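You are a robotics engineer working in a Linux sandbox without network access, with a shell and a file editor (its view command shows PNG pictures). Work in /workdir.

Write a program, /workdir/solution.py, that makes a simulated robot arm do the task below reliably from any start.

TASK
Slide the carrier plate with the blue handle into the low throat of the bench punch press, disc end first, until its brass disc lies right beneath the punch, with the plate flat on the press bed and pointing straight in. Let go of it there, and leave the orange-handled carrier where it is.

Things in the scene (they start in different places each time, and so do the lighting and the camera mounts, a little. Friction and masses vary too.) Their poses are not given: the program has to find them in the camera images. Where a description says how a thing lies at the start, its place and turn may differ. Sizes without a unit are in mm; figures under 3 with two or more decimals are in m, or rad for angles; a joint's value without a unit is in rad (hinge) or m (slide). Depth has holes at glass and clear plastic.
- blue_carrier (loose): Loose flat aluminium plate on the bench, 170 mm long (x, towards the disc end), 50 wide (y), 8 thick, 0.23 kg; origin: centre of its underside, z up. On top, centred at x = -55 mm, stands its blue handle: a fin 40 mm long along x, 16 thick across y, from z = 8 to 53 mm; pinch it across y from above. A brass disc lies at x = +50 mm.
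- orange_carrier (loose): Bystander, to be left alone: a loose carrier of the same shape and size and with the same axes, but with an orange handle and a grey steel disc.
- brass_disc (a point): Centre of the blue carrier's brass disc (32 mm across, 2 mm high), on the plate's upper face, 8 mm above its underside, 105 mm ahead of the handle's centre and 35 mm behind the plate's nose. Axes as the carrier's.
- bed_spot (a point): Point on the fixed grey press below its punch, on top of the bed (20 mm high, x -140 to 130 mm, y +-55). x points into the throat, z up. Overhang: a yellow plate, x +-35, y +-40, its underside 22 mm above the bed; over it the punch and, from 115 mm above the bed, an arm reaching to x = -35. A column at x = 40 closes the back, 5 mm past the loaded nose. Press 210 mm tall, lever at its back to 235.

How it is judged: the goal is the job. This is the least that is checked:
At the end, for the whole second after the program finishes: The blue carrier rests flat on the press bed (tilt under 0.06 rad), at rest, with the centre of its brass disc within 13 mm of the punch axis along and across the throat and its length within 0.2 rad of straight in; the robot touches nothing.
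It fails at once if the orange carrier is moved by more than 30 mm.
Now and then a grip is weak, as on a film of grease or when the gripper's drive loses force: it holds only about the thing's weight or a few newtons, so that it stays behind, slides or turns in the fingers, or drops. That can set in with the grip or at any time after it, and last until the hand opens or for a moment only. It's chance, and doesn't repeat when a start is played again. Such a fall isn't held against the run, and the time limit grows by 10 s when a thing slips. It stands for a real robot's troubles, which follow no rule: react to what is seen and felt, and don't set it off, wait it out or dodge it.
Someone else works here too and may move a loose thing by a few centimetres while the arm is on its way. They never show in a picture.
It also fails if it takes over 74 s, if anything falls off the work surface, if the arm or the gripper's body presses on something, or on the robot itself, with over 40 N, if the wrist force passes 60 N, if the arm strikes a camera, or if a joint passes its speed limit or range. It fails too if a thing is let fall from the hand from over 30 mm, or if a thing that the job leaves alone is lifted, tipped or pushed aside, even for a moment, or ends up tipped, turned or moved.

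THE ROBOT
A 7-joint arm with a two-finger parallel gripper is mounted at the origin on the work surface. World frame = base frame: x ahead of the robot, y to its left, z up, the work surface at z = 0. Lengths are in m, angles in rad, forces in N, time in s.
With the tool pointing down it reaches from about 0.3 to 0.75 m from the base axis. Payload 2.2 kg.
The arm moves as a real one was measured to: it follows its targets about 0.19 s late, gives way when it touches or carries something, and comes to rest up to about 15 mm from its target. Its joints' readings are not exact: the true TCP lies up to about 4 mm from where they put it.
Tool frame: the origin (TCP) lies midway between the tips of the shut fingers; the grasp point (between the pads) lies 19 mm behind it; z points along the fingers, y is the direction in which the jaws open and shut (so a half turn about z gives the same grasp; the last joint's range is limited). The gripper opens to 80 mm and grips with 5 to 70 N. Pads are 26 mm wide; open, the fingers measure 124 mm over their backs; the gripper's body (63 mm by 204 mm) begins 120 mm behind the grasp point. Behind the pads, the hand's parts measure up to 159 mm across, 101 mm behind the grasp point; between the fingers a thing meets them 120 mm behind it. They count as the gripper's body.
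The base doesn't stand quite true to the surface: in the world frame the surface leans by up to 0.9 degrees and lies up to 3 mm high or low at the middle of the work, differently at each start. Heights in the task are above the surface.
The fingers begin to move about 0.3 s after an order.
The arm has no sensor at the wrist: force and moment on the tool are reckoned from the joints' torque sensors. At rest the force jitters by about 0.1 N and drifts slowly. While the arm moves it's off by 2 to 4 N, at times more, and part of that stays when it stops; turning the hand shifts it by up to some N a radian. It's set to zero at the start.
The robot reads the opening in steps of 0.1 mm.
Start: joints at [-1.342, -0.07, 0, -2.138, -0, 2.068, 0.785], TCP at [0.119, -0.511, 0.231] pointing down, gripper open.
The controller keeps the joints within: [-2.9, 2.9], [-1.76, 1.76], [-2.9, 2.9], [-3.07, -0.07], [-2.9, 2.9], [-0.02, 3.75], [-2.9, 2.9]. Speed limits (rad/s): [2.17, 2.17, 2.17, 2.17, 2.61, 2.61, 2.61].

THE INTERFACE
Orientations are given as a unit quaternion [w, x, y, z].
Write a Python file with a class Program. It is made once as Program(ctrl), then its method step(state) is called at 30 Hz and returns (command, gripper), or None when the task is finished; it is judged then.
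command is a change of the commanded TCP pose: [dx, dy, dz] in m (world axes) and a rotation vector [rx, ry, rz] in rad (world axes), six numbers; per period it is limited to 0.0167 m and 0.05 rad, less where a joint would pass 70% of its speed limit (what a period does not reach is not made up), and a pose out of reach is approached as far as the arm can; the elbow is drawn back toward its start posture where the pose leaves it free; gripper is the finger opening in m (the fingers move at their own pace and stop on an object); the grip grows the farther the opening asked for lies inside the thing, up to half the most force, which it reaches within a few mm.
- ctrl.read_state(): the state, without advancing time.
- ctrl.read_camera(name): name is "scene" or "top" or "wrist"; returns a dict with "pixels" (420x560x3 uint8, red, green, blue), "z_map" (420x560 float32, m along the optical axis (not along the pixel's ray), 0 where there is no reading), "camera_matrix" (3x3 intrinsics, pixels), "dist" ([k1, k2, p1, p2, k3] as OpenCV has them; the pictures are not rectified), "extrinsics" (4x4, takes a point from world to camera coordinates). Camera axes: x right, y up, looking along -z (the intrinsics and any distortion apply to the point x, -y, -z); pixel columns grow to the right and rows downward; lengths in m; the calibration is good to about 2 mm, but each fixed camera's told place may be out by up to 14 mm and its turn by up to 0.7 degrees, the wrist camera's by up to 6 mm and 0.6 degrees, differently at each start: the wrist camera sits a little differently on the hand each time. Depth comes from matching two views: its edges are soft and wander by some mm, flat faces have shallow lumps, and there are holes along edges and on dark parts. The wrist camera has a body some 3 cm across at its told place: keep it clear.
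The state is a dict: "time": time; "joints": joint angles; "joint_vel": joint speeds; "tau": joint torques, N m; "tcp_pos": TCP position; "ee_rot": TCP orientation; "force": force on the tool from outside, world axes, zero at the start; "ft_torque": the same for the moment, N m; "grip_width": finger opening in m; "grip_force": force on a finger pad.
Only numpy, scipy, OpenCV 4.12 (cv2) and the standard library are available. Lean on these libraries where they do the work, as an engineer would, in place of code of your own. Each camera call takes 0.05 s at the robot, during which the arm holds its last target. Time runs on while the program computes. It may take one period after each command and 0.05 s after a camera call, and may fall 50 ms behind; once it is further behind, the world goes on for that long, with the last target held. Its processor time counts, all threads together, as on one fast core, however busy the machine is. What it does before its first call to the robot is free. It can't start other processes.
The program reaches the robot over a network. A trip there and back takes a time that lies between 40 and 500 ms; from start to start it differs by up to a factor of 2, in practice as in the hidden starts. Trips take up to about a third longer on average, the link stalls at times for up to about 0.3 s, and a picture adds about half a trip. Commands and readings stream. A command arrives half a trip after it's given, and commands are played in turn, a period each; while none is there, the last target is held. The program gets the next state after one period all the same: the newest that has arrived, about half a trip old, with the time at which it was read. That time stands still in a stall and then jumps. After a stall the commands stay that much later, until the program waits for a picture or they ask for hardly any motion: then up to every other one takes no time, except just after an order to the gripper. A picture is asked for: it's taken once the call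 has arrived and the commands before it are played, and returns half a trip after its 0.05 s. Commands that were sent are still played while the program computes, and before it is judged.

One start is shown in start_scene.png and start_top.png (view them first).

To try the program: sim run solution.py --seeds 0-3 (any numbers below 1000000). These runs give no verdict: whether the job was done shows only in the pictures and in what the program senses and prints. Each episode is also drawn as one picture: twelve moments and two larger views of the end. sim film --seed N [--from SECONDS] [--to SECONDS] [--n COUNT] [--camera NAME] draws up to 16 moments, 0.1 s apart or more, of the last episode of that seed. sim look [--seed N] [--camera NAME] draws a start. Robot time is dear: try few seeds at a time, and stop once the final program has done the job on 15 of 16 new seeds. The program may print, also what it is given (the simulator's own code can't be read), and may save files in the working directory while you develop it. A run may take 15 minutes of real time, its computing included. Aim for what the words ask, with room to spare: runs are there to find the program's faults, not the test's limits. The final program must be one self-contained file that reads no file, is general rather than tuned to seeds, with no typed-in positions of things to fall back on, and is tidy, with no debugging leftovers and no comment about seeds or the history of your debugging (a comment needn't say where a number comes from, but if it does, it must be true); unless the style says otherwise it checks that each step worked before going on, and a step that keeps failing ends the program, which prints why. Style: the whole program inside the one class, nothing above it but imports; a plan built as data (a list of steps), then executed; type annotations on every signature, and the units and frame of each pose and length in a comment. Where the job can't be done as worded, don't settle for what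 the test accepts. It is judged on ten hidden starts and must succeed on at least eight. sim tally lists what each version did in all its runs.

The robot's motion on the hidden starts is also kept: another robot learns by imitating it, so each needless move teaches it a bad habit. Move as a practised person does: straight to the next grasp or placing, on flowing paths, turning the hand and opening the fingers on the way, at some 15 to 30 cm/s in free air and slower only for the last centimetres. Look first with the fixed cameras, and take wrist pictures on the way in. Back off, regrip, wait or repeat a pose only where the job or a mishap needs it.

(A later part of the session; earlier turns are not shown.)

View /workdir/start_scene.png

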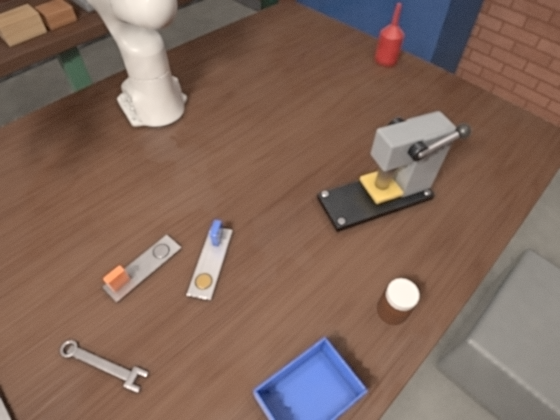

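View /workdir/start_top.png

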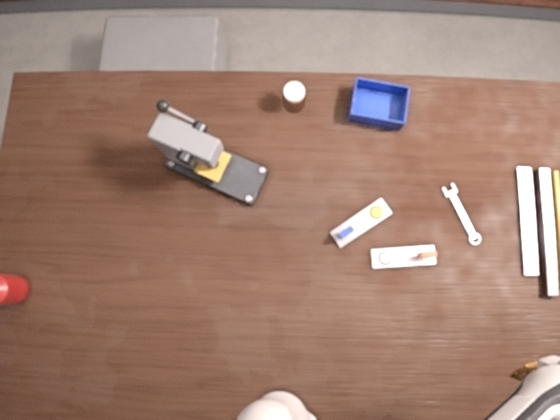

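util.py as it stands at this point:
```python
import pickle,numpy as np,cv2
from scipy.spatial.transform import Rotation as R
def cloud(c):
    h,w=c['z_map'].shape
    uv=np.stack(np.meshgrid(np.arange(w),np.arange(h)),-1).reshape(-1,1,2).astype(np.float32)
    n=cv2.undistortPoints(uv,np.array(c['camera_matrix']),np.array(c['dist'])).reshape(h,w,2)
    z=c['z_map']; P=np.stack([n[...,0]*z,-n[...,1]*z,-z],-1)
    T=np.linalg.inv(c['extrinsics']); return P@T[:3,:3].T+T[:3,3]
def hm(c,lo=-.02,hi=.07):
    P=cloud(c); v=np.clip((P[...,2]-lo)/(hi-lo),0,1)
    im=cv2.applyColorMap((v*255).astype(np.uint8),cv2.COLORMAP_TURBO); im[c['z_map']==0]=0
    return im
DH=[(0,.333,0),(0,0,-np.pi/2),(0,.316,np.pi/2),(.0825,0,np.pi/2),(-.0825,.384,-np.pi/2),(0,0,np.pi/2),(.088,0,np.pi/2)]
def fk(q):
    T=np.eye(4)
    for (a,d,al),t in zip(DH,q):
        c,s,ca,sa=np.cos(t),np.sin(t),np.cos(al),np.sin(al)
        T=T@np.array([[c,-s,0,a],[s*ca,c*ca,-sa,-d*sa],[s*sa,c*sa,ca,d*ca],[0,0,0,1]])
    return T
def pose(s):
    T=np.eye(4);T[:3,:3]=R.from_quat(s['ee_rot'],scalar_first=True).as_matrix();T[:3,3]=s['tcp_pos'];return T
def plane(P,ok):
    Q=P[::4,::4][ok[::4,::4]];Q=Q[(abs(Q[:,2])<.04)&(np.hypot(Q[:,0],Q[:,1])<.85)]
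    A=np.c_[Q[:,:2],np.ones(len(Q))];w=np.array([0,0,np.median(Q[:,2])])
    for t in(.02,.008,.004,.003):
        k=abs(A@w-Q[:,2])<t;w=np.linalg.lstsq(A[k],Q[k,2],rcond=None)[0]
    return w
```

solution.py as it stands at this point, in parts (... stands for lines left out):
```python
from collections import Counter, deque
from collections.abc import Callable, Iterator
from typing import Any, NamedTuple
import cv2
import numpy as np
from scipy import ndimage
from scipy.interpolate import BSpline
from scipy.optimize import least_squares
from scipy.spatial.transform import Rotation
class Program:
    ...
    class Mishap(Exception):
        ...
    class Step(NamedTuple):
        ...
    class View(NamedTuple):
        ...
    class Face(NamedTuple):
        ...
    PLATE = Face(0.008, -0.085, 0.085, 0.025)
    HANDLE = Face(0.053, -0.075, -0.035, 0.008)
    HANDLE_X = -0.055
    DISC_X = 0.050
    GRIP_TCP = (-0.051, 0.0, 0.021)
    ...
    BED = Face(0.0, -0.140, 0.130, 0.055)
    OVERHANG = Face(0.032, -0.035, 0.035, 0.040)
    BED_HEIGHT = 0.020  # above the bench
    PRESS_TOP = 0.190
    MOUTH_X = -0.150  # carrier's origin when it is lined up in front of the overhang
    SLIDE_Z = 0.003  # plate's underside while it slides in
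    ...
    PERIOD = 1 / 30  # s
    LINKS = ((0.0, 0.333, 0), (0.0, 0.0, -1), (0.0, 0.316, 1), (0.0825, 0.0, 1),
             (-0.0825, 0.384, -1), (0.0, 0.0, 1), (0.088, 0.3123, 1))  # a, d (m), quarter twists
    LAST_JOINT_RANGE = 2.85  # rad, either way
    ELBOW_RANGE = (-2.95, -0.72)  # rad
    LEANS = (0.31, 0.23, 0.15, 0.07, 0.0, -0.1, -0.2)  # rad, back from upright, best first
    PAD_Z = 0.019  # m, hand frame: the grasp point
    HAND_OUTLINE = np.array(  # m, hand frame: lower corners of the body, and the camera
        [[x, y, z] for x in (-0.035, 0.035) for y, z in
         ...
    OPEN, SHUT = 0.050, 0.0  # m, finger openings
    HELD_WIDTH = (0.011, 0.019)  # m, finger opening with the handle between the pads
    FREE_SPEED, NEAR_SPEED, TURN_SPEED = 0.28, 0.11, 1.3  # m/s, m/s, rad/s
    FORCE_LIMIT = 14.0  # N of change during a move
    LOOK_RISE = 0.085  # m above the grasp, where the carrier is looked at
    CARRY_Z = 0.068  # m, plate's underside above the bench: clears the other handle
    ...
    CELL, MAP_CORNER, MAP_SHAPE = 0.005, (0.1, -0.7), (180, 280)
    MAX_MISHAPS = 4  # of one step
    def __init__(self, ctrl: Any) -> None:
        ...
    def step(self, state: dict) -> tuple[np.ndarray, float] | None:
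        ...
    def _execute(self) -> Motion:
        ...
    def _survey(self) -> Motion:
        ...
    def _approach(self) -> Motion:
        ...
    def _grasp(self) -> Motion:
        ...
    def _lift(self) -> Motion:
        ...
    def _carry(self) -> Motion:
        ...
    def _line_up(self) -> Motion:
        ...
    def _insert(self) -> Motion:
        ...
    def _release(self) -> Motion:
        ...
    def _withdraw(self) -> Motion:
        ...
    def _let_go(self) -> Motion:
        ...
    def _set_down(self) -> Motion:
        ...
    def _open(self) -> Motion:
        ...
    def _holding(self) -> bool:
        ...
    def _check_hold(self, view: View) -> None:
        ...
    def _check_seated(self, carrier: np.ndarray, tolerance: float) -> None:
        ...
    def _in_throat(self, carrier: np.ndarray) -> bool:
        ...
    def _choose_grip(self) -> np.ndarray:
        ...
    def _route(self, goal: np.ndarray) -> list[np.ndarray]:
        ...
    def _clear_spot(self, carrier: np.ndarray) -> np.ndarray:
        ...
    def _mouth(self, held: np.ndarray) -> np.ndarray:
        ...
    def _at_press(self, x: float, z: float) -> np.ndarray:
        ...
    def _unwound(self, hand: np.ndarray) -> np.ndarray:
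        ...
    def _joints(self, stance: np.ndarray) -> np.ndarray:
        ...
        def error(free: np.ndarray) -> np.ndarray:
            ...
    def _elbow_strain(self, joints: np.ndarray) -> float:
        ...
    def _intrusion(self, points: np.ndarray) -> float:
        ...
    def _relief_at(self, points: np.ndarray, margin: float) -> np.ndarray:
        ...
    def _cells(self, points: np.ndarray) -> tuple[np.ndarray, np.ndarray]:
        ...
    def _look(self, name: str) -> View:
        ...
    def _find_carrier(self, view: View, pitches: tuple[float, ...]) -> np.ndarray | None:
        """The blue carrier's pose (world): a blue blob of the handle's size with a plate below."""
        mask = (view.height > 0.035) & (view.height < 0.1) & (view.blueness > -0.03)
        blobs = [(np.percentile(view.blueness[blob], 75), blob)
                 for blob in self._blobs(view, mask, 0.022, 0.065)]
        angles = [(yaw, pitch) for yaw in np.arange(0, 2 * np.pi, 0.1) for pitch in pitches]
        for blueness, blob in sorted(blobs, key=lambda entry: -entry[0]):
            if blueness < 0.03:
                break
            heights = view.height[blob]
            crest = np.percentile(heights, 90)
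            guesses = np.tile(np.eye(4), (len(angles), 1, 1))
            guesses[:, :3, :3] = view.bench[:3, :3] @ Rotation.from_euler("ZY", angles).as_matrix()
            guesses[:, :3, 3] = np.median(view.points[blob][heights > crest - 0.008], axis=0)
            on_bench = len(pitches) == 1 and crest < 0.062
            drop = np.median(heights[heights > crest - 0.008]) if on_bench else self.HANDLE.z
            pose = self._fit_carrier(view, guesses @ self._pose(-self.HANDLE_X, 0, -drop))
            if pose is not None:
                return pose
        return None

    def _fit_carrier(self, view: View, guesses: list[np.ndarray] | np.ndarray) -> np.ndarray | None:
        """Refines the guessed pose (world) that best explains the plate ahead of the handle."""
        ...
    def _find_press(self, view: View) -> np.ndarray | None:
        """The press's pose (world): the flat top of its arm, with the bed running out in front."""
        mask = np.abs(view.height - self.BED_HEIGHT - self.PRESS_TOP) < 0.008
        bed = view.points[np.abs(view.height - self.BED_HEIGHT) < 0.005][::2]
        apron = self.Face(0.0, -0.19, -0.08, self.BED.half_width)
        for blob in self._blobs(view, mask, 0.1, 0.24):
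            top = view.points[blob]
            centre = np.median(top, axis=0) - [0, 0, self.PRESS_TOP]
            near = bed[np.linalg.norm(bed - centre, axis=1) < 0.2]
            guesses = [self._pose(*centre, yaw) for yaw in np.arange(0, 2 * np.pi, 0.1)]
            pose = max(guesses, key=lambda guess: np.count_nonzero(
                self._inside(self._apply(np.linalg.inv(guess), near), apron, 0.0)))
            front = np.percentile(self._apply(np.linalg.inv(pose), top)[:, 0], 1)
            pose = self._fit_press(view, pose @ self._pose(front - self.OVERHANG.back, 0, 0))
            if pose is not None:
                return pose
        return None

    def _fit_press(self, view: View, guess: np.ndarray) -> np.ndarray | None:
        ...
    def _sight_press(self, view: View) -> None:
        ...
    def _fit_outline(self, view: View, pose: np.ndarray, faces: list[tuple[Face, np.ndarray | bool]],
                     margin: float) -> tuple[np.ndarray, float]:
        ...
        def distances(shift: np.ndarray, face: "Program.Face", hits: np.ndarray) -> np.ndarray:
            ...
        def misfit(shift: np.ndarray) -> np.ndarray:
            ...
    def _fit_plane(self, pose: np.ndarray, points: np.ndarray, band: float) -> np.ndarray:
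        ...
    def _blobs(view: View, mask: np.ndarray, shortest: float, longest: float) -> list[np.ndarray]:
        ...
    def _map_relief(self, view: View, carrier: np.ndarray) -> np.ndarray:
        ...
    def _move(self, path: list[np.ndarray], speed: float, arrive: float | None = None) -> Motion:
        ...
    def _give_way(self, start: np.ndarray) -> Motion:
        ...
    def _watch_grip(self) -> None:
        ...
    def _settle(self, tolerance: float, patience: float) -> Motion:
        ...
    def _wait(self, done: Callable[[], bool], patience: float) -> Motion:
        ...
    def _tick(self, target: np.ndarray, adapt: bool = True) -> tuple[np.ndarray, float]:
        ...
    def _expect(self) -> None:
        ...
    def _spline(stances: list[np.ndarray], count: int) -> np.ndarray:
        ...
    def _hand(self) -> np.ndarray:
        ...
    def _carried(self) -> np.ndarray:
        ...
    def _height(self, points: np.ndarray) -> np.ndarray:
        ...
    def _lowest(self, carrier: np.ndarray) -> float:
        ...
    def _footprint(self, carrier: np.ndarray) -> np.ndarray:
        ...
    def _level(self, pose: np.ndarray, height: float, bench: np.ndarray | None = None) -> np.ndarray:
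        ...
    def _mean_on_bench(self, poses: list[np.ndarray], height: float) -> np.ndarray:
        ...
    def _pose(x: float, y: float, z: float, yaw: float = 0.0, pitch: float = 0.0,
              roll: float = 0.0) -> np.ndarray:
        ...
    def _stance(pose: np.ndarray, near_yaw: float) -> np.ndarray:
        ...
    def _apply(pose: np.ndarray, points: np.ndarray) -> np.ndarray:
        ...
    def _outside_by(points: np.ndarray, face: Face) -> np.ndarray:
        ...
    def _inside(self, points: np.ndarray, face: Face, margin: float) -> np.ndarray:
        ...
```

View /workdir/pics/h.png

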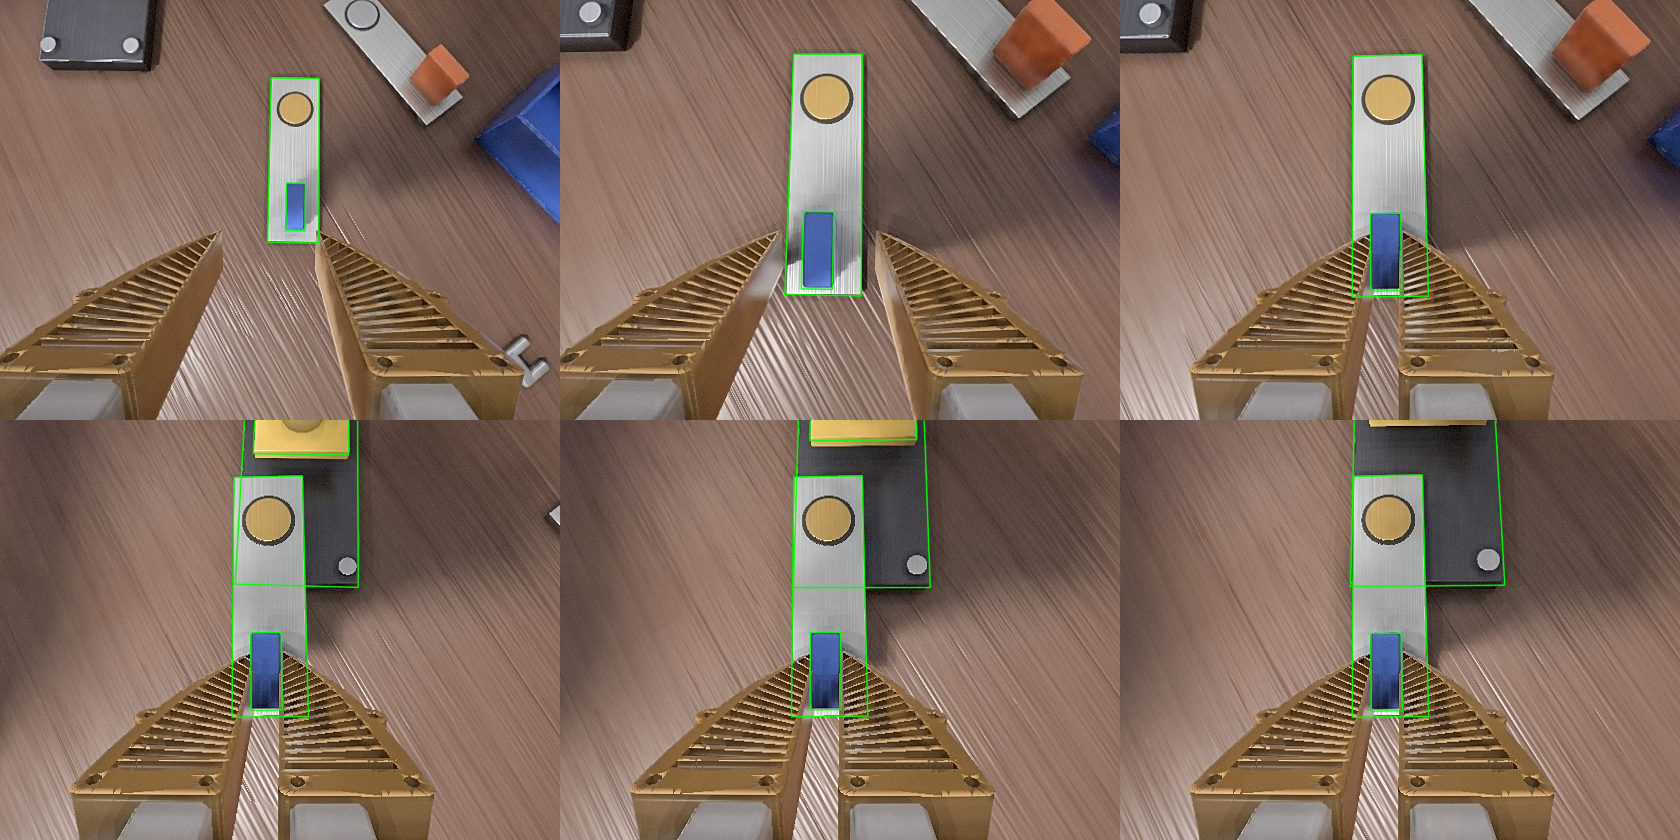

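```bash
cd /workdir; python3 - <<'E'
s=open('solution.py').read()
s=s.replace('''            if pose is not None:
                return pose
        return None

    def _fit_carrier''','''            if pose is not None:
                flat = self._level(pose, (pose[:3, 3] - view.bench[:3, 3]) @ view.bench[:3, 2], view.bench)
                return flat if pose[:3, 2] @ flat[:3, 2] > np.cos(0.06) else pose
        return None

    def _fit_carrier''')
open('solution.py','w').write(s)
E
cat > tail.py <<'E'

import pickle as _pk, os as _os, uuid as _uu
_Base = Program
class _Ctrl:
    def __init__(s, c): s.c = c; s.pics = []; s.n = 0
    def read_state(s): return s.c.read_state()
    def read_camera(s, n):
        r = s.c.read_camera(n); s.pics.append((n, r, s.c.read_state(), s.n)); return r
class Program(_Base):
    def __init__(s, c):
        super().__init__(_Ctrl(c)); s.log = []; s.cur = ''; s.id = _uu.uuid4().hex[:5]; s.marks = []
        def wrap(st):
            def f():
                s.cur = st.name; s.marks.append(f"{st.name}@{s.state['time']:.1f}")
                yield from st.action()
            return st._replace(action=f)
        s.plan = [wrap(p) for p in s.plan]
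    def _check_seated(s, c, tol):
        print('  seated', np.round(s._stance(np.linalg.inv(s.press) @ c @ s._pose(.05, 0, 0), 0) * 1e3, 1)); super()._check_seated(c, tol)
    def _check_hold(s, v):
        try: super()._check_hold(v)
        finally: print('  hold', s.cur, np.round(s._stance(np.linalg.inv(s.held), 0) * 1e3, 0))
    def step(s, st):
        r = super().step(st); s.ctrl.n += 1
        s.log.append(dict(st=st, cur=s.cur, target=s.target.copy(), trim=s.trim.copy(), held=s.held, press=s.press, carrier=s.carrier, op=s.opening))
        if r is None:
            print('  log', s.id, ' '.join(s.marks)); _pk.dump((s.log, s.ctrl.pics), open(f'/workdir/log/{s.id}.pkl', 'wb'))
        return r
E
cat > r.sh <<'E'
cat solution.py tail.py > dev.py; sim run dev.py --seeds $1
E
sh r.sh 0-2
```

```text
seed 0: ran (17.25 s, 0.47 s of it while the program computed)
  peaks (forces smoothed over 0.04 s; joint_speed as a share of its limit): {'wrist_N': 4.11, 'joint_speed': 0.55}
  printed:
      hold lift [ -51.    1.   20.    6. -324.   -1.]
      hold line up [ -51.    1.   19.    0. -325.   -3.]
      hold insert [ -51.    1.   20.   11. -322.   -4.]
      seated [-1.9 -2.8  0.1 -5.9 -2.8 -0.5]
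      seated [-1.9 -1.4  0.2  6.2 -4.1  0.1]
    Done: the brass disc lies beneath the punch.
      log 49e59 survey@0.0 approach@1.2 grasp@5.3 lift@7.5 carry@8.6 line up@10.4 insert@10.8 release@14.0
seed 1: ran (21.45 s, 0.66 s of it while the program computed)
  peaks (forces smoothed over 0.04 s; joint_speed as a share of its limit): {'wrist_N': 4.1, 'joint_speed': 0.61}
  printed:
    6.3 s, approach: the carrier is not where it was just seen
      hold lift [ -50.   -4.   26.    2. -323.   -5.]
      hold line up [ -50.   -4.   26.    6. -324.   -3.]
      hold insert [ -51.   -5.   26.   32. -322.   -4.]
      seated [ -1.7  -3.4  -0.  -28.7  -3.   -0.5]
      seated [ -1.4  -3.8   0.  -28.4  -5.   -1.7]
    Done: the brass disc lies beneath the punch.
      log a221c survey@0.0 approach@1.1 survey@6.3 approach@7.0 grasp@11.1 lift@13.3 carry@14.3 line up@15.5 insert@16.0 release@18.4
seed 2: ran (16.33 s, 0.46 s of it while the program computed)
  peaks (forces smoothed over 0.04 s; joint_speed as a share of its limit): {'wrist_N': 3.82, 'joint_speed': 0.46}; upsets: ['blue_carrier was moved 19 mm at 4.4 s']
  printed:
      hold lift [ -54.    2.   24.    7. -315.    5.]
      hold line up [ -54.    1.   24.    9. -315.    6.]
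      hold insert [ -55.    1.   24.   20. -311.    5.]
      seated [-2.4 -4.4  0.1 -7.7 -3.   0.1]
      seated [-2.8 -2.6  0.1  6.9 -3.8  1.6]
    Done: the brass disc lies beneath the punch.
      log 8b418 survey@0.0 approach@1.1 grasp@5.1 lift@7.2 carry@8.2 line up@9.6 insert@10.1 release@13.2
seed 0 drawn, picture: /workdir/pics/film_13_0.png
seed 1 drawn, picture: /workdir/pics/film_13_1.png
seed 2 drawn, picture: /workdir/pics/film_13_2.png
3 run
```

View /workdir/pics/film_13_1.png

```bash
cd /workdir; cat > tr.py <<'E'
import sys
from util import *
from solution import Program as P
np.set_printoptions(precision=1,suppress=True,linewidth=220)
log,pics=pickle.load(open(f'log/{sys.argv[1]}.pkl','rb'));a,b,n=map(float,sys.argv[2:5])
F=np.diag([1,-1,-1,1.]);sc=np.array([1e3]*3+[57.3]*3)
for i,l in enumerate(log):
    s=l['st']
    if i%n==0 and a<=s['time']<=b:
        H=pose(s)@F;m=P._stance(H,l['target'][3]);x=''
        if l['held'] is not None: x=(P._stance(np.linalg.inv(l['press'])@H@l['held']@P._pose(.085,0,0),0)*sc)[:5]
        print(f"{s['time']:5.2f} {l['cur']:8s}",(m*sc)[:5].round(),'err',((m-l['target'])*sc).round(),'trim',(l['trim']*sc).round(),'F',s['force'],f"{s['grip_width']*1e3:.1f} {s['grip_force']:.0f}",x)
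im=[c['pixels'][...,::-1] for n,c,s,k in pics if n=='wrist'][1:][:12]
im+=[im[0]*0]*(-len(im)%3)
cv2.imwrite('pics/h.png',np.vstack([np.hstack(im[i:i+3]) for i in range(0,len(im),3)]))
E
python3 tr.py 49e59 4 20 3;python3 tr.py a221c 3.5 12 8
```

View /workdir/pics/h.png

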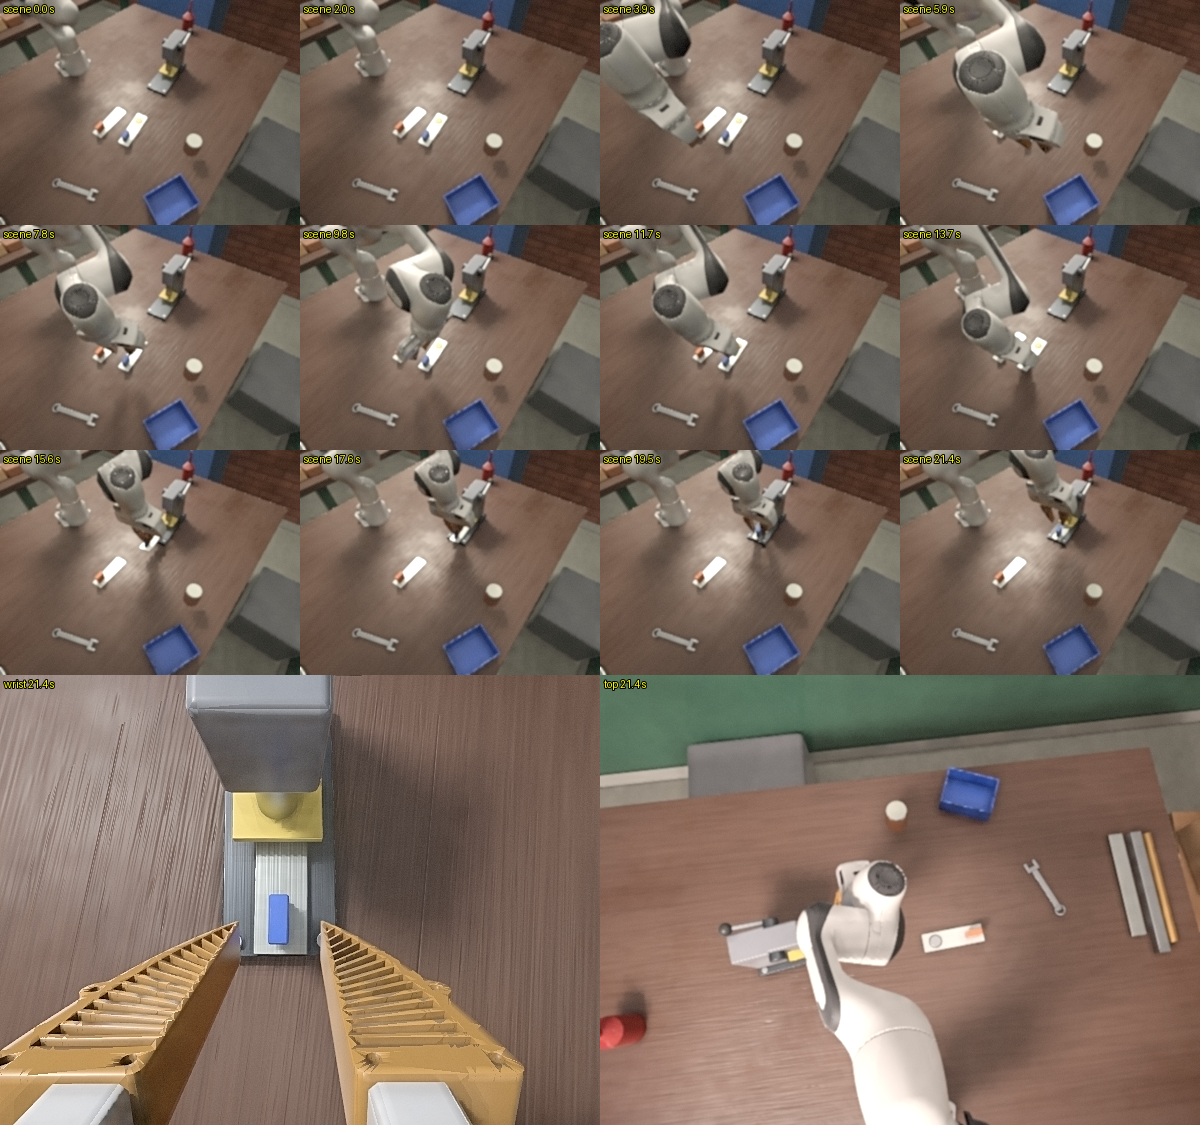

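```text
 4.03 approach [ 427. -338.  177.   90.  -13.] err [-75. -36.  21. -36.   1.  -1.] trim [  1. -10.  -1.  -1.  -1.   1.] F [-5.7 -8.  -1.2] 50.0 0 
 4.15 approach [ 446. -328.  173.   99.  -14.] err [-76. -36.  22. -35.   1.  -1.] trim [ -0. -11.  -1.  -1.  -1.   1.] F [-4.3 -8.1 -1.1] 50.0 0 
 4.24 approach [ 460. -320.  169.  106.  -14.] err [-81. -39.  23. -35.   2.  -1.] trim [ -1. -12.  -1.  -1.  -1.   1.] F [ -2.9 -10.9  -0.7] 50.0 0 
 4.35 approach [ 477. -311.  164.  115.  -15.] err [-86. -42.  25. -34.   2.  -0.] trim [ -1. -13.  -1.  -1.  -1.   1.] F [ -4.4 -11.1  -3.9] 50.0 0 
 4.42 approach [ 488. -305.  161.  120.  -15.] err [-99. -49.  29. -36.   2.  -0.] trim [ -1. -13.  -1.  -1.  -1.   1.] F [-3.4 -8.9 -2.6] 50.0 0 
 4.55 approach [ 510. -293.  154.  130.  -15.] err [-100.  -50.   30.  -32.    2.    0.] trim [ -1. -14.  -1.  -1.  -1.   1.] F [-2.2 -9.4 -1.3] 50.0 0 
 4.64 approach [ 527. -284.  150.  137.  -16.] err [-105.  -53.   34.  -29.    2.    0.] trim [  0. -14.  -1.  -1.  -1.   1.] F [ -2.7 -10.6  -2.3] 50.0 0 
 4.74 approach [ 546. -273.  145.  144.  -16.] err [-100.  -50.   34.  -23.    2.    0.] trim [  1. -15.  -1.  -1.  -1.   1.] F [-1.4 -9.9 -2.3] 50.0 0 
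 4.85 approach [ 570. -260.  139.  152.  -17.] err [-84. -41.  32. -15.   1.   0.] trim [  1. -15.  -2.  -1.  -1.   1.] F [-0.4 -9.8 -2. ] 50.0 0 
 4.91 approach [ 583. -252.  135.  155.  -17.] err [-73. -34.  29. -12.   1.   0.] trim [  2. -16.  -2.  -1.  -1.   1.] F [ 0.4 -8.9 -1.2] 50.0 0 
 5.49 grasp    [ 650. -225.   95.  165.  -19.] err [-6. -7. -8. -2. -1.  0.] trim [  4. -16.   1.  -1.   0.   1.] F [ 2.  -7.9 -3.1] 50.0 0 
 5.59 grasp    [ 653. -229.  104.  165.  -18.] err [ -4. -10.   9.  -3.  -1.  -0.] trim [  3. -13.   1.  -0.   0.   0.] F [ 0.5 -7.1 -3.1] 50.0 0 
 5.70 grasp    [ 654. -231.  108.  165.  -18.] err [ -3. -11.  25.  -3.  -1.  -0.] trim [  2. -11.   0.  -0.   0.   0.] F [ 0.8 -7.  -3.8] 50.0 0 
 5.79 grasp    [ 655. -231.  107.  165.  -18.] err [ -4. -11.  40.  -4.  -1.  -1.] trim [ 1. -9. -1.  0.  0.  0.] F [ 1.8 -7.  -3.3] 50.0 0 
 5.90 grasp    [ 656. -231.  105.  166.  -18.] err [ -3. -11.  53.  -3.  -1.  -1.] trim [ 2. -7. -1.  0.  0.  0.] F [ 0.9 -7.8 -1.1] 50.0 0 
 6.00 grasp    [ 659. -230.   98.  166.  -18.] err [  0. -11.  58.  -3.  -0.  -1.] trim [ 2. -6. -1.  0.  0.  1.] F [ 2.  -6.8  0.1] 50.0 0 
 6.08 grasp    [ 661. -229.   88.  167.  -17.] err [ 2. -9. 55. -2.  0. -1.] trim [ 1. -5. -0.  1. -0.  1.] F [ 1.7 -5.7 -1.6] 50.0 0 
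 6.18 grasp    [ 661. -227.   72.  167.  -17.] err [ 2. -7. 45. -1. -0. -0.] trim [ 0. -4.  0.  1. -0.  1.] F [ 2.8 -6.9 -0.8] 50.0 0 
 6.30 grasp    [ 659. -225.   54.  168.  -18.] err [ 1. -5. 29. -1. -0.  0.] trim [ 0. -4.  1.  1.  0.  0.] F [ 2.1 -6.2 -1.2] 50.0 0 
 6.39 grasp    [ 658. -224.   43.  168.  -18.] err [-1. -5. 19. -1. -0.  1.] trim [ 1. -3.  0.  1.  0.  0.] F [ 3.2 -7.3 -0.8] 50.0 0 
 6.47 grasp    [ 657. -224.   36.  168.  -18.] err [-2. -4. 12. -1. -1.  1.] trim [ 1. -2.  1.  1.  0.  0.] F [ 1.8 -6.5 -0.3] 50.0 0 
 6.58 grasp    [ 655. -224.   29.  169.  -18.] err [-3. -5.  5. -0. -1.  1.] trim [ 2. -2.  1.  1.  0. -0.] F [ 1.9 -6.2 -0.4] 50.0 0 
 6.69 grasp    [ 655. -225.   26.  169.  -18.] err [-4. -5.  2. -0. -1.  1.] trim [ 3. -1.  1.  1.  0. -0.] F [ 1.9 -5.8 -0.4] 50.0 0 
 6.79 grasp    [ 656. -224.   24.  169.  -18.] err [-3. -5.  0. -0. -0.  1.] trim [ 3. -0.  1.  1.  1. -0.] F [ 1.1 -5.9 -0.7] 50.0 0 
 6.90 grasp    [ 656. -224.   24.  169.  -18.] err [-2. -4. -0. -0. -0.  1.] trim [ 3.  0.  2.  1.  1. -0.] F [ 0.5 -6.  -0.1] 50.0 0 
 6.98 grasp    [ 657. -223.   24.  169.  -18.] err [-2. -4. -0. -0. -0.  1.] trim [ 3.  1.  2.  1.  1. -1.] F [ 0.  -6.  -0.9] 50.0 0 
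 7.09 grasp    [ 658. -223.   23.  169.  -18.] err [-1. -3. -1. -0. -0.  0.] trim [ 3.  1.  2.  1.  1. -1.] F [-0.3 -6.3 -1.5] 50.0 0 
 7.20 grasp    [ 658. -222.   23.  169.  -18.] err [-1. -2. -1. -0. -0.  0.] trim [ 3.  1.  2.  1.  1. -1.] F [ 0.3 -6.  -1.5] 44.6 0 
 7.30 grasp    [ 658. -221.   23.  169.  -18.] err [-0. -2. -1. -0. -0.  0.] trim [ 3.  1.  2.  1.  1. -1.] F [ 0.7 -6.8 -1.8] 35.1 0 
 7.39 grasp    [ 659. -221.   23.  169.  -17.] err [-0. -1. -1. -0. -0.  0.] trim [ 3.  2.  2.  1.  1. -1.] F [ 0.7 -7.  -1.7] 26.1 0 
 7.49 grasp    [ 659. -220.   23.  169.  -17.] err [ 0. -1. -1.  0. -0.  0.] trim [ 3.  2.  3.  1.  1. -1.] F [ 1.2 -7.2 -1.7] 16.0 2 
 7.59 lift     [ 659. -220.   23.  169.  -17.] err [ 0. -0. -5.  0. -0.  0.] trim [ 3.  2.  3.  1.  1. -1.] F [ 1.6 -7.  -2. ] 14.2 35 [-306.9 -131.8  -18.9  112.3    0.3]
 7.69 lift     [ 659. -220.   23.  169.  -17.] err [  0.  -0. -15.   0.  -0.   0.] trim [ 3.  2.  3.  1.  1. -1.] F [ 1.9 -6.7 -2.2] 14.2 35 [-306.9 -131.8  -18.9  112.3    0.3]
 7.75 lift     [ 659. -220.   23.  169.  -17.] err [  0.  -0. -31.   0.  -0.   0.] trim [ 3.  2.  3.  1.  1. -1.] F [ 1.6 -6.9 -2.5] 14.2 35 [-306.9 -131.8  -18.9  112.3    0.3]
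 7.90 lift     [ 659. -220.   23.  169.  -17.] err [  0.  -0. -49.   0.  -0.  -0.] trim [ 3.  2.  3.  1.  1. -1.] F [ 1.8 -6.7 -3.7] 14.2 35 [-306.9 -131.8  -18.8  112.3    0.3]
 7.98 lift     [ 659. -220.   24.  169.  -17.] err [  1.  -0. -61.   0.   0.  -0.] trim [ 3.  2.  4.  1.  1. -1.] F [ 1.7 -6.8 -4.9] 14.2 35 [-306.8 -132.   -18.3  112.3    0.4]
 8.09 lift     [ 661. -221.   28.  169.  -17.] err [  2.  -1. -63.   0.   0.   0.] trim [ 3.  2.  4.  1.  1. -1.] F [ 2.1 -5.  -6.6] 14.2 35 [-306.5 -133.9  -15.1  112.3    0.7]
 8.18 lift     [ 663. -221.   36.  169.  -17.] err [  4.  -2. -56.   0.   1.   0.] trim [ 1.  2.  4.  1.  0. -1.] F [ 2.5 -6.7 -7.4] 14.2 35 [-306.  -136.5   -7.9  112.3    1.2]
 8.64 carry    [ 661. -221.   90.  169.  -16.] err [ 4. -3. -2.  1.  1.  0.] trim [ 1.  3.  4.  1.  0. -1.] F [ 2.1 -7.  -5.6] 14.2 35 [-304.2 -133.8   45.9  112.     2.1]
 8.71 carry    [ 661. -220.   90.  169.  -17.] err [ 8. -7. -2.  5.  1.  0.] trim [ 0.  3.  4.  1. -0. -1.] F [ 2.5 -7.1 -6.2] 14.2 35 [-304.4 -133.5   45.9  112.     2. ]
 8.84 carry    [ 660. -221.   90.  169.  -17.] err [ 15. -15.  -2.  11.   1.   0.] trim [ 0.  3.  4.  1. -0. -1.] F [ 2.9 -6.9 -5.8] 14.2 35 [-304.7 -133.2   46.1  112.     1.9]
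 8.91 carry    [ 660. -220.   90.  169.  -17.] err [ 24. -24.  -1.  18.   1.   0.] trim [ 0.  3.  4.  1. -0. -1.] F [ 2.9 -7.2 -5.8] 14.2 35 [-304.6 -132.8   46.2  112.     1.9]
 9.03 carry    [ 659. -219.   90.  168.  -17.] err [ 33. -32.  -2.  25.   1.   0.] trim [ 0.  3.  5.  1. -0. -1.] F [ 2.4 -9.1 -4.4] 14.2 35 [-301.9 -130.7   45.8  111.2    1.8]
 9.11 carry    [ 657. -216.   88.  166.  -17.] err [ 41. -39.  -3.  30.   0.  -0.] trim [-0.  3.  5.  1. -0. -1.] F [ 2.3 -9.6 -4.8] 14.2 35 [-296.5 -125.8   44.9  109.2    1.5]
 9.22 carry    [ 653. -209.   85.  161.  -18.] err [ 47. -43.  -6.  33.   0.  -0.] trim [-1.  3.  7.  1. -0. -0.] F [ 1.4 -9.6 -3. ] 14.2 35 [-281.3 -114.7   42.5  104.     1. ]
 9.33 carry    [ 649. -201.   82.  155.  -17.] err [ 53. -45.  -8.  33.   0.   0.] trim [-2.  2.  9.  1. -0. -0.] F [ 3.2 -8.5 -4.2] 14.2 35 [-261.1 -104.4   40.2   97.5    1.1]
 9.43 carry    [ 644. -193.   82.  148.  -17.] err [ 59. -47.  -8.  34.   0.   0.] trim [-4.  1. 10.  2. -0. -0.] F [ 0.6 -9.8 -5.4] 14.2 35 [-240.8  -94.6   39.7   90.7    1.2]
 9.54 carry    [ 636. -183.   83.  140.  -17.] err [ 62. -49.  -7.  34.   0.   0.] trim [-6.  1. 11.  2. -0. -0.] F [  2.  -10.5  -5.5] 14.2 35 [-219.   -84.4   40.8   82.9    1.2]
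 9.64 carry    [ 627. -175.   85.  133.  -17.] err [ 65. -52.  -5.  34.   0.   0.] trim [-8.  1. 12.  3. -0. -0.] F [  1.4 -11.4  -4.6] 14.2 35 [-200.3  -75.3   42.8   75.7    1.2]
 9.71 carry    [ 620. -169.   87.  128.  -17.] err [ 70. -58.  -3.  37.   0.   0.] trim [-9.  1. 12.  3. -0. -0.] F [  0.6 -11.1  -5.5] 14.2 35 [-188.8  -69.2   44.4   71.1    1.1]
 9.83 carry    [ 605. -157.   89.  120.  -18.] err [ 68. -59.   0.  36.   0.   0.] trim [-10.   2.  11.   3.  -0.  -0.] F [ 1.5 -9.7 -3.8] 14.2 35 [-168.5  -58.2   47.5   62.6    0.9]
 9.93 carry    [ 592. -147.   91.  113.  -18.] err [ 69. -63.   2.  36.   0.   0.] trim [-11.   2.  11.   3.  -0.  -0.] F [ -1.4 -10.9  -3.2] 14.2 35 [-152.8  -50.1   49.2   55.6    0.8]
10.03 carry    [ 579. -136.   91.  106.  -18.] err [ 72. -69.   2.  37.  -0.   1.] trim [-11.   3.  11.   3.  -0.  -0.] F [-2.6 -9.3 -5.9] 14.2 35 [-139.3  -43.1   49.9   49.2    0.6]
10.13 carry    [ 564. -123.   90.   98.  -18.] err [ 73. -73.   2.  36.  -0.   1.] trim [-11.   3.  11.   3.  -0.  -0.] F [ 0.8 -9.  -4.2] 14.2 35 [-124.   -36.    49.6   41.4    0.5]
10.24 carry    [ 548. -109.   89.   90.  -18.] err [ 69. -70.   1.  32.  -0.   1.] trim [-10.   2.  11.   3.  -0.  -0.] F [-1.8 -9.5 -4.1] 14.2 35 [-109.   -30.1   48.4   33.4    0.5]
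10.32 carry    [536. -96.  88.  84. -18.] err [ 63. -63.   0.  27.   0.   1.] trim [-9.  2. 11.  3. -0. -1.] F [-2.6 -9.4 -3.3] 14.2 35 [-98.  -25.7  47.1  27.2   0.6]
10.41 carry    [523. -82.  87.  78. -18.] err [ 51. -50.  -1.  21.   0.   1.] trim [-10.   2.  12.   3.  -0.  -1.] F [-3.  -8.8 -4.6] 14.2 35 [-87.2 -20.6  45.9  20.9   0.7]
10.82 insert   [463. -31.  89.  62. -17.] err [-8.  2.  3.  5.  1.  1.] trim [-6.  1. 11.  2. -0. -1.] F [-5.1 -6.5 -3.7] 14.2 35 [-59.5  22.5  42.6   4.5   1.5]
10.95 insert   [459. -31.  92.  62. -17.] err [-12.   2.   9.   4.   1.   0.] trim [-3.  0. 10.  1. -1. -1.] F [-4.5 -6.  -5.1] 14.2 35 [-61.9  23.7  44.9   3.6   1.4]
11.06 insert   [459. -31.  92.  61. -17.] err [-12.   4.  16.   4.   1.  -0.] trim [-1.  0.  9.  0. -1. -1.] F [-4.2 -6.3 -5.5] 14.2 35 [-62.2  23.2  45.5   3.4   1.4]
11.17 insert   [460. -32.  93.  61. -17.] err [-10.   7.  27.   3.   1.  -1.] trim [ 0.  0.  9. -0. -1. -1.] F [-6.  -6.3 -6.1] 14.2 35 [-61.9  20.2  46.2   2.7   1.2]
11.26 insert   [462. -33.  93.  60. -18.] err [-8.  9. 37.  2.  1. -1.] trim [ 1.  1.  8. -0. -1. -1.] F [-7.1 -6.5 -5.9] 14.2 35 [-61.9  16.8  46.9   2.    0.9]
11.33 insert   [462. -34.  92.  60. -18.] err [-10.   5.  45.   2.   1.  -1.] trim [ 1.  1.  7. -0. -1. -1.] F [-7.7 -6.  -5.6] 14.2 35 [-62.1  14.3  46.9   1.4   0.7]
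11.43 insert   [463. -35.  89.  59. -18.] err [-15.  -6.  43.   1.   0.  -1.] trim [ 2.  2.  7. -0. -1. -1.] F [-6.6 -5.8 -4.3] 14.2 35 [-62.6  10.7  45.    0.4   0.4]
11.55 insert   [462. -37.  81.  58. -18.] err [-21. -17.  34.  -0.   0.  -1.] trim [ 3.  2.  7.  0. -1. -1.] F [-5.2 -5.1 -3.1] 14.2 35 [-64.8   7.8  36.9  -0.4   0.2]
11.66 insert   [460. -39.  70.  57. -19.] err [-29. -29.  23.  -1.   0.  -0.] trim [ 5.  2.  7.  0. -1. -1.] F [-5.5 -6.3 -2.4] 14.2 35 [-67.9   8.1  26.   -0.6   0.1]
11.75 insert   [459. -40.  60.  57. -18.] err [-37. -39.  13.  -1.   0.  -0.] trim [ 7.  2.  7.  0. -1. -1.] F [-5.4 -8.3 -3.7] 14.2 35 [-69.    8.9  15.9  -0.7   0.2]
11.87 insert   [462. -35.  52.  57. -18.] err [-40. -43.   6.  -0.   1.   0.] trim [ 9.  2.  7.  0. -1. -1.] F [-6.5 -8.3 -6. ] 14.2 35 [-63.3  10.4   7.5  -0.3   0.5]
11.93 insert   [465. -30.  51.  58. -18.] err [-42. -47.   5.   0.   1.   0.] trim [10.  1.  7.  0. -1. -1.] F [-5.2 -8.  -4.8] 14.2 35 [-57.2  11.1   6.    0.2   0.5]
12.07 insert   [477. -15.  51.  59. -18.] err [-36. -42.   5.   1.   0.  -0.] trim [10.  0.  6. -0. -1. -1.] F [-5.6 -8.7 -5.9] 14.2 35 [-38.8  10.7   6.4   1.    0.4]
12.14 insert   [483.  -7.  52.  59. -18.] err [-33. -40.   7.   1.   0.  -0.] trim [11. -0.  5. -0. -1. -1.] F [-5.9 -8.2 -5.1] 14.2 35 [-28.6   9.8   7.6   1.2   0.3]
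12.26 insert   [493.   4.  53.  59. -18.] err [-27. -34.   9.   1.   0.  -1.] trim [11. -0.  4. -1. -1. -1.] F [-7.6 -6.6 -4.8] 14.2 35 [-13.9   7.8   9.1   1.3   0.2]
12.37 insert   [501.  13.  53.  59. -19.] err [-21. -27.  10.   1.  -0.  -1.] trim [11. -0.  3. -1. -1. -1.] F [-7.3 -6.9 -2.9] 14.2 35 [-1.8  5.7  9.7  1.2  0. ]
12.44 insert   [506.  19.  53.  59. -19.] err [-17. -23.  10.   1.  -0.  -1.] trim [11. -0.  2. -1. -1. -0.] F [-6.6 -6.6 -4.7] 14.2 35 [ 5.8  4.4  9.4  1.  -0.1]
12.55 insert   [511.  27.  51.  59. -19.] err [-12. -16.   9.   1.  -0.  -0.] trim [11. -0.  1. -1. -1. -0.] F [-5.2 -7.2 -3.6] 14.2 35 [15.2  3.   7.8  0.7 -0.1]
12.67 insert   [516.  33.  48.  58. -19.] err [ -7. -10.   6.   1.  -0.  -0.] trim [11. -0.  1. -1. -1. -0.] F [-5.7 -7.3 -4.5] 14.2 35 [22.8  1.9  4.9  0.5 -0.1]
12.76 insert   [518.  36.  46.  58. -19.] err [-5. -7.  3.  0. -0. -0.] trim [11. -0.  1. -1. -1. -0.] F [-5.4 -6.3 -3.4] 14.2 35 [26.7  1.2  2.3  0.3 -0.1]
12.83 insert   [519.  37.  44.  58. -19.] err [-3. -5.  2.  0. -0. -0.] trim [12.  0.  2. -1. -1. -0.] F [-7.1 -7.1  4.6] 14.2 35 [28.6  0.5  0.6  0.2 -0. ]
12.96 insert   [522.  38.  44.  58. -19.] err [-1. -5.  2.  0. -0. -0.] trim [11.  1.  2. -1. -1. -0.] F [-5.7 -7.4 -2. ] 14.1 35 [30.5 -1.7  1.   0.1 -0.1]
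13.07 insert   [523.  38.  44.  58. -19.] err [-0. -5.  2.  0. -0. -0.] trim [11.  1.  1. -1. -1. -0.] F [-5.5 -7.2 -2. ] 14.1 35 [30.9 -2.5  1.1  0.  -0.1]
13.16 insert   [523.  38.  44.  58. -19.] err [ 0. -5.  2.  0. -0. -0.] trim [11.  2.  1. -1. -1. -0.] F [-5.8 -7.4 -2.2] 14.1 35 [31.1 -2.7  1.1 -0.  -0.1]
13.23 insert   [523.  38.  44.  58. -19.] err [ 0. -5.  2. -0. -0. -0.] trim [11.  3.  1. -1. -1. -0.] F [-5.7 -7.5 -2.3] 14.1 35 [31.2 -2.8  1.1 -0.  -0.1]
13.36 insert   [523.  38.  44.  58. -19.] err [ 0. -4.  2. -0. -0. -0.] trim [11.  3.  0. -1. -1. -0.] F [-6.2 -7.9 -2.2] 14.1 35 [31.6 -2.8  1.1 -0.1 -0.1]
13.46 insert   [523.  39.  44.  58. -19.] err [ 0. -4.  2. -0. -0. -0.] trim [11.  4.  0. -1. -1. -0.] F [-6.6 -7.7 -2.2] 14.1 35 [32.1 -2.6  1.1 -0.1 -0.2]
13.56 insert   [523.  40.  44.  58. -19.] err [ 1. -3.  2. -0. -0. -0.] trim [11.  4.  0. -1. -1. -0.] F [-6.5 -8.  -1.9] 14.1 35 [32.8 -2.3  1.1 -0.1 -0.2]
13.67 release  [523.  40.  44.  58. -19.] err [ 1. -2.  2. -0. -0. -0.] trim [11.  4. -0. -1. -1. -0.] F [-5.9 -8.4 -2.1] 14.1 35 
14.08 release  [524.  42.  44.  58. -19.] err [ 1. -1.  2. -0. -0. -0.] trim [10.  4. -1. -1. -1. -0.] F [-6.  -8.3 -1.6] 14.1 35 
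14.22 release  [524.  42.  44.  58. -19.] err [ 1. -1.  2. -0. -0. -0.] trim [10.  5. -1. -1. -1. -0.] F [-6.  -8.  -1.6] 14.1 35 
14.32 release  [524.  42.  44.  58. -19.] err [ 1. -1.  2. -0. -0. -0.] trim [10.  5. -1. -1. -0. -0.] F [-6.2 -8.2 -1.3] 14.1 35 
14.40 release  [524.  42.  44.  58. -19.] err [ 1. -1.  2. -0. -0. -0.] trim [10.  5. -2. -1. -0. -0.] F [-5.9 -8.4 -1.4] 14.1 35 
14.53 release  [524.  42.  44.  58. -19.] err [ 1. -0.  2. -0. -0. -0.] trim [10.  5. -2. -1. -0. -0.] F [-6.4 -8.4 -0.7] 15.6 10 
14.62 release  [524.  43.  44.  58. -19.] err [ 1.  0.  2. -0. -0. -0.] trim [10.  5. -2. -1. -0. -0.] F [-5.8 -8.4 -1.7] 22.6 0 
14.72 release  [523.  44.  44.  58. -19.] err [ 1.  2. -2. -0. -0. -0.] trim [10.  4. -2. -1. -0. -0.] F [-5.7 -8.  -1.9] 32.3 0 
14.82 release  [523.  44.  43.  58. -19.] err [  3.   5. -12.  -0.  -0.   0.] trim [10.  4. -2. -1. -0. -0.] F [-5.5 -8.1 -2.1] 42.3 0 
14.90 release  [523.  44.  43.  58. -19.] err [  5.   9. -27.  -0.  -0.   0.] trim [10.  4. -2. -1. -0. -0.] F [-5.4 -8.2 -1.7] 48.4 0 
15.00 release  [523.  44.  43.  58. -19.] err [  8.  14. -45.  -0.  -0.   0.] trim [10.  4. -2. -1. -0. -0.] F [-5.5 -8.  -2.1] 49.9 0 
15.12 release  [524.  44.  44.  58. -19.] err [ 12.  19. -61.  -0.  -0.   0.] trim [ 9.  3. -2. -1. -0. -0.] F [-6.4 -7.7 -2.2] 50.0 0 
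15.21 release  [527.  44.  46.  57. -19.] err [ 16.  21. -70.  -0.  -0.  -0.] trim [ 8.  3. -2. -1. -0. -0.] F [-6.9 -7.2 -2.8] 50.0 0 
15.32 release  [529.  40.  56.  57. -19.] err [ 19.  19. -66.  -0.  -0.  -1.] trim [ 7.  3. -2. -1. -0. -0.] F [-5.6 -6.1 -4.6] 50.0 0 
15.42 release  [529.  37.  69.  57. -19.] err [ 19.  16. -53.  -0.  -0.  -1.] trim [ 4.  3. -3. -1. -0.  0.] F [-6.7 -6.3 -4.9] 50.0 0 
 3.52 approach [ 454. -343.  183.   59.   -4.] err [-93. -41.  20. -31.  -0.  -1.] trim [ 7. -8. -2.  1. -1.  0.] F [-1.7  8.  -0.3] 50.0 0 
 3.77 approach [ 513. -316.  172.   78.   -4.] err [-99. -46.  24. -31.  -1.  -1.] trim [  4. -10.  -2.   1.  -0.   1.] F [-4.3  7.1 -1.4] 50.0 0 
 4.05 approach [ 574. -285.  158.   98.   -4.] err [-104.  -47.   29.  -25.   -0.   -0.] trim [  3. -12.  -2.   0.  -0.   1.] F [-5.1  5.8  0.1] 50.0 0 
 4.32 approach [ 635. -254.  143.  114.   -4.] err [-95. -41.  33. -14.   0.   0.] trim [  5. -13.  -3.   0.  -0.   1.] F [-5.4  5.3  0.7] 50.0 0 
 4.96 approach [ 734. -212.   89.  128.   -5.] err [ -2.  -3. -17.  -0.  -1.   1.] trim [  7. -16.  -2.  -0.   0.   0.] F [-4.1  4.2 -1.5] 50.0 0 
 5.20 approach [ 741. -220.  105.  127.   -4.] err [ 49. -22.  -8.   9.   4.  -0.] trim [ 5. -9. -0.  1.  0.  0.] F [-3.6  6.6  1. ] 50.0 0 
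 5.45 approach [ 736. -219.  103.  126.   -5.] err [117. -36. -15.  20.  10.  -0.] trim [ 5. -6. -0.  1.  0.  0.] F [-2.6  3.7  2. ] 50.0 0 
 5.75 approach [ 708. -217.  130.  115.   -8.] err [141. -45.  19.  15.   9.  -3.] trim [ 2. -2. -2.  3.  1.  1.] F [-1.3  5.  -0.3] 50.0 0 
 7.08 approach [ 565. -171.   99.  106.  -16.] err [  4.  -0. -10.   5.   1.   3.] trim [-1.  3. -4.  4.  0.  2.] F [-1.4  5.9  0.8] 50.0 0 
 7.36 approach [ 565. -171.   99.  106.  -16.] err [  5.   0. -11.  -7.   1.   3.] trim [-3.  3.  0.  1.  0.  0.] F [-1.8  5.7  0.9] 50.0 0 
 7.63 approach [ 564. -172.  103.  109.  -16.] err [  5.   0.  -6. -25.   1.   2.] trim [-4.  4.  2. -0. -0. -0.] F [-1.5  5.9 -0.3] 50.0 0 
 7.88 approach [ 558. -169.  106.  122.  -17.] err [  0.   6.  -3. -31.   1.  -1.] trim [-4.  3.  3. -0. -0.  0.] F [-1.8  2.7 -0.4] 50.0 0 
 8.13 approach [ 551. -166.  114.  139.  -17.] err [ -4.  10.   4. -33.   1.  -1.] trim [-0. -1.  1.  0. -0.  1.] F [-2.3  3.9  0.7] 50.0 0 
 8.43 approach [ 552. -169.  112.  161.  -17.] err [ -1.   9.   3. -29.   1.  -0.] trim [ 2. -3. -0.  1. -1.  1.] F [-5.4  3.1  0.5] 50.0 0 
 8.68 approach [ 554. -174.  108.  180.  -18.] err [  2.   5.  -1. -15.   1.  -0.] trim [ 1. -4.  1.  1. -1.  1.] F [-4.5  2.7  1.9] 50.0 0 
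 9.34 approach [ 556. -179.  109.  195.  -19.] err [ 3. -0.  0. 11. -1. -1.] trim [-1. -4.  0.  0. -1.  1.] F [-3.7  2.6  1.2] 50.0 0 
 9.59 approach [ 554. -184.  109.  192.  -19.] err [-1. -6. -1. 28. -1.  0.] trim [-2. -3.  0.  0. -0.  1.] F [-2.3  4.5  1.9] 50.0 0 
 9.87 approach [ 550. -187.  107.  176.  -18.] err [ -8. -11.  -3.  31.  -1.   1.] trim [ 0.  1.  1.  0. -0.  0.] F [-3.7  2.9  0.3] 50.0 0 
10.14 approach [ 552. -183.  108.  157.  -18.] err [-8. -8. -2. 32. -0.  1.] trim [ 2.  4.  2.  1. -1.  0.] F [-2.9  2.   1.6] 50.0 0 
10.40 approach [ 558. -177.  108.  138.  -18.] err [-5. -4. -1. 32. -1.  1.] trim [ 3.  4.  3.  1. -0. -0.] F [-4.9  3.   1. ] 50.0 0 
10.68 approach [ 571. -177.  107.  118.  -17.] err [ 6. -5. -2. 18. -1.  0.] trim [-2.  5.  4.  1. -0. -0.] F [-4.8  4.3  0.6] 50.0 0 
11.32 grasp    [ 565. -172.  109.  102.  -17.] err [ 6. -0. 18.  3.  0.  0.] trim [-2.  5.  3.  0. -0. -1.] F [-0.9  4.  -0.6] 50.0 0 
11.56 grasp    [ 564. -171.  106.  102.  -17.] err [ 8.  1. 55.  2.  0. -0.] trim [-2.  5.  4. -1. -0. -1.] F [-1.1  4.7  1.8] 50.0 0 
11.87 grasp    [ 555. -170.   77.  101.  -17.] err [-1.  2. 50.  1.  1.  0.] trim [-1.  4.  4. -1. -1. -1.] F [-3.1  3.5  2.2] 50.0 0
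```

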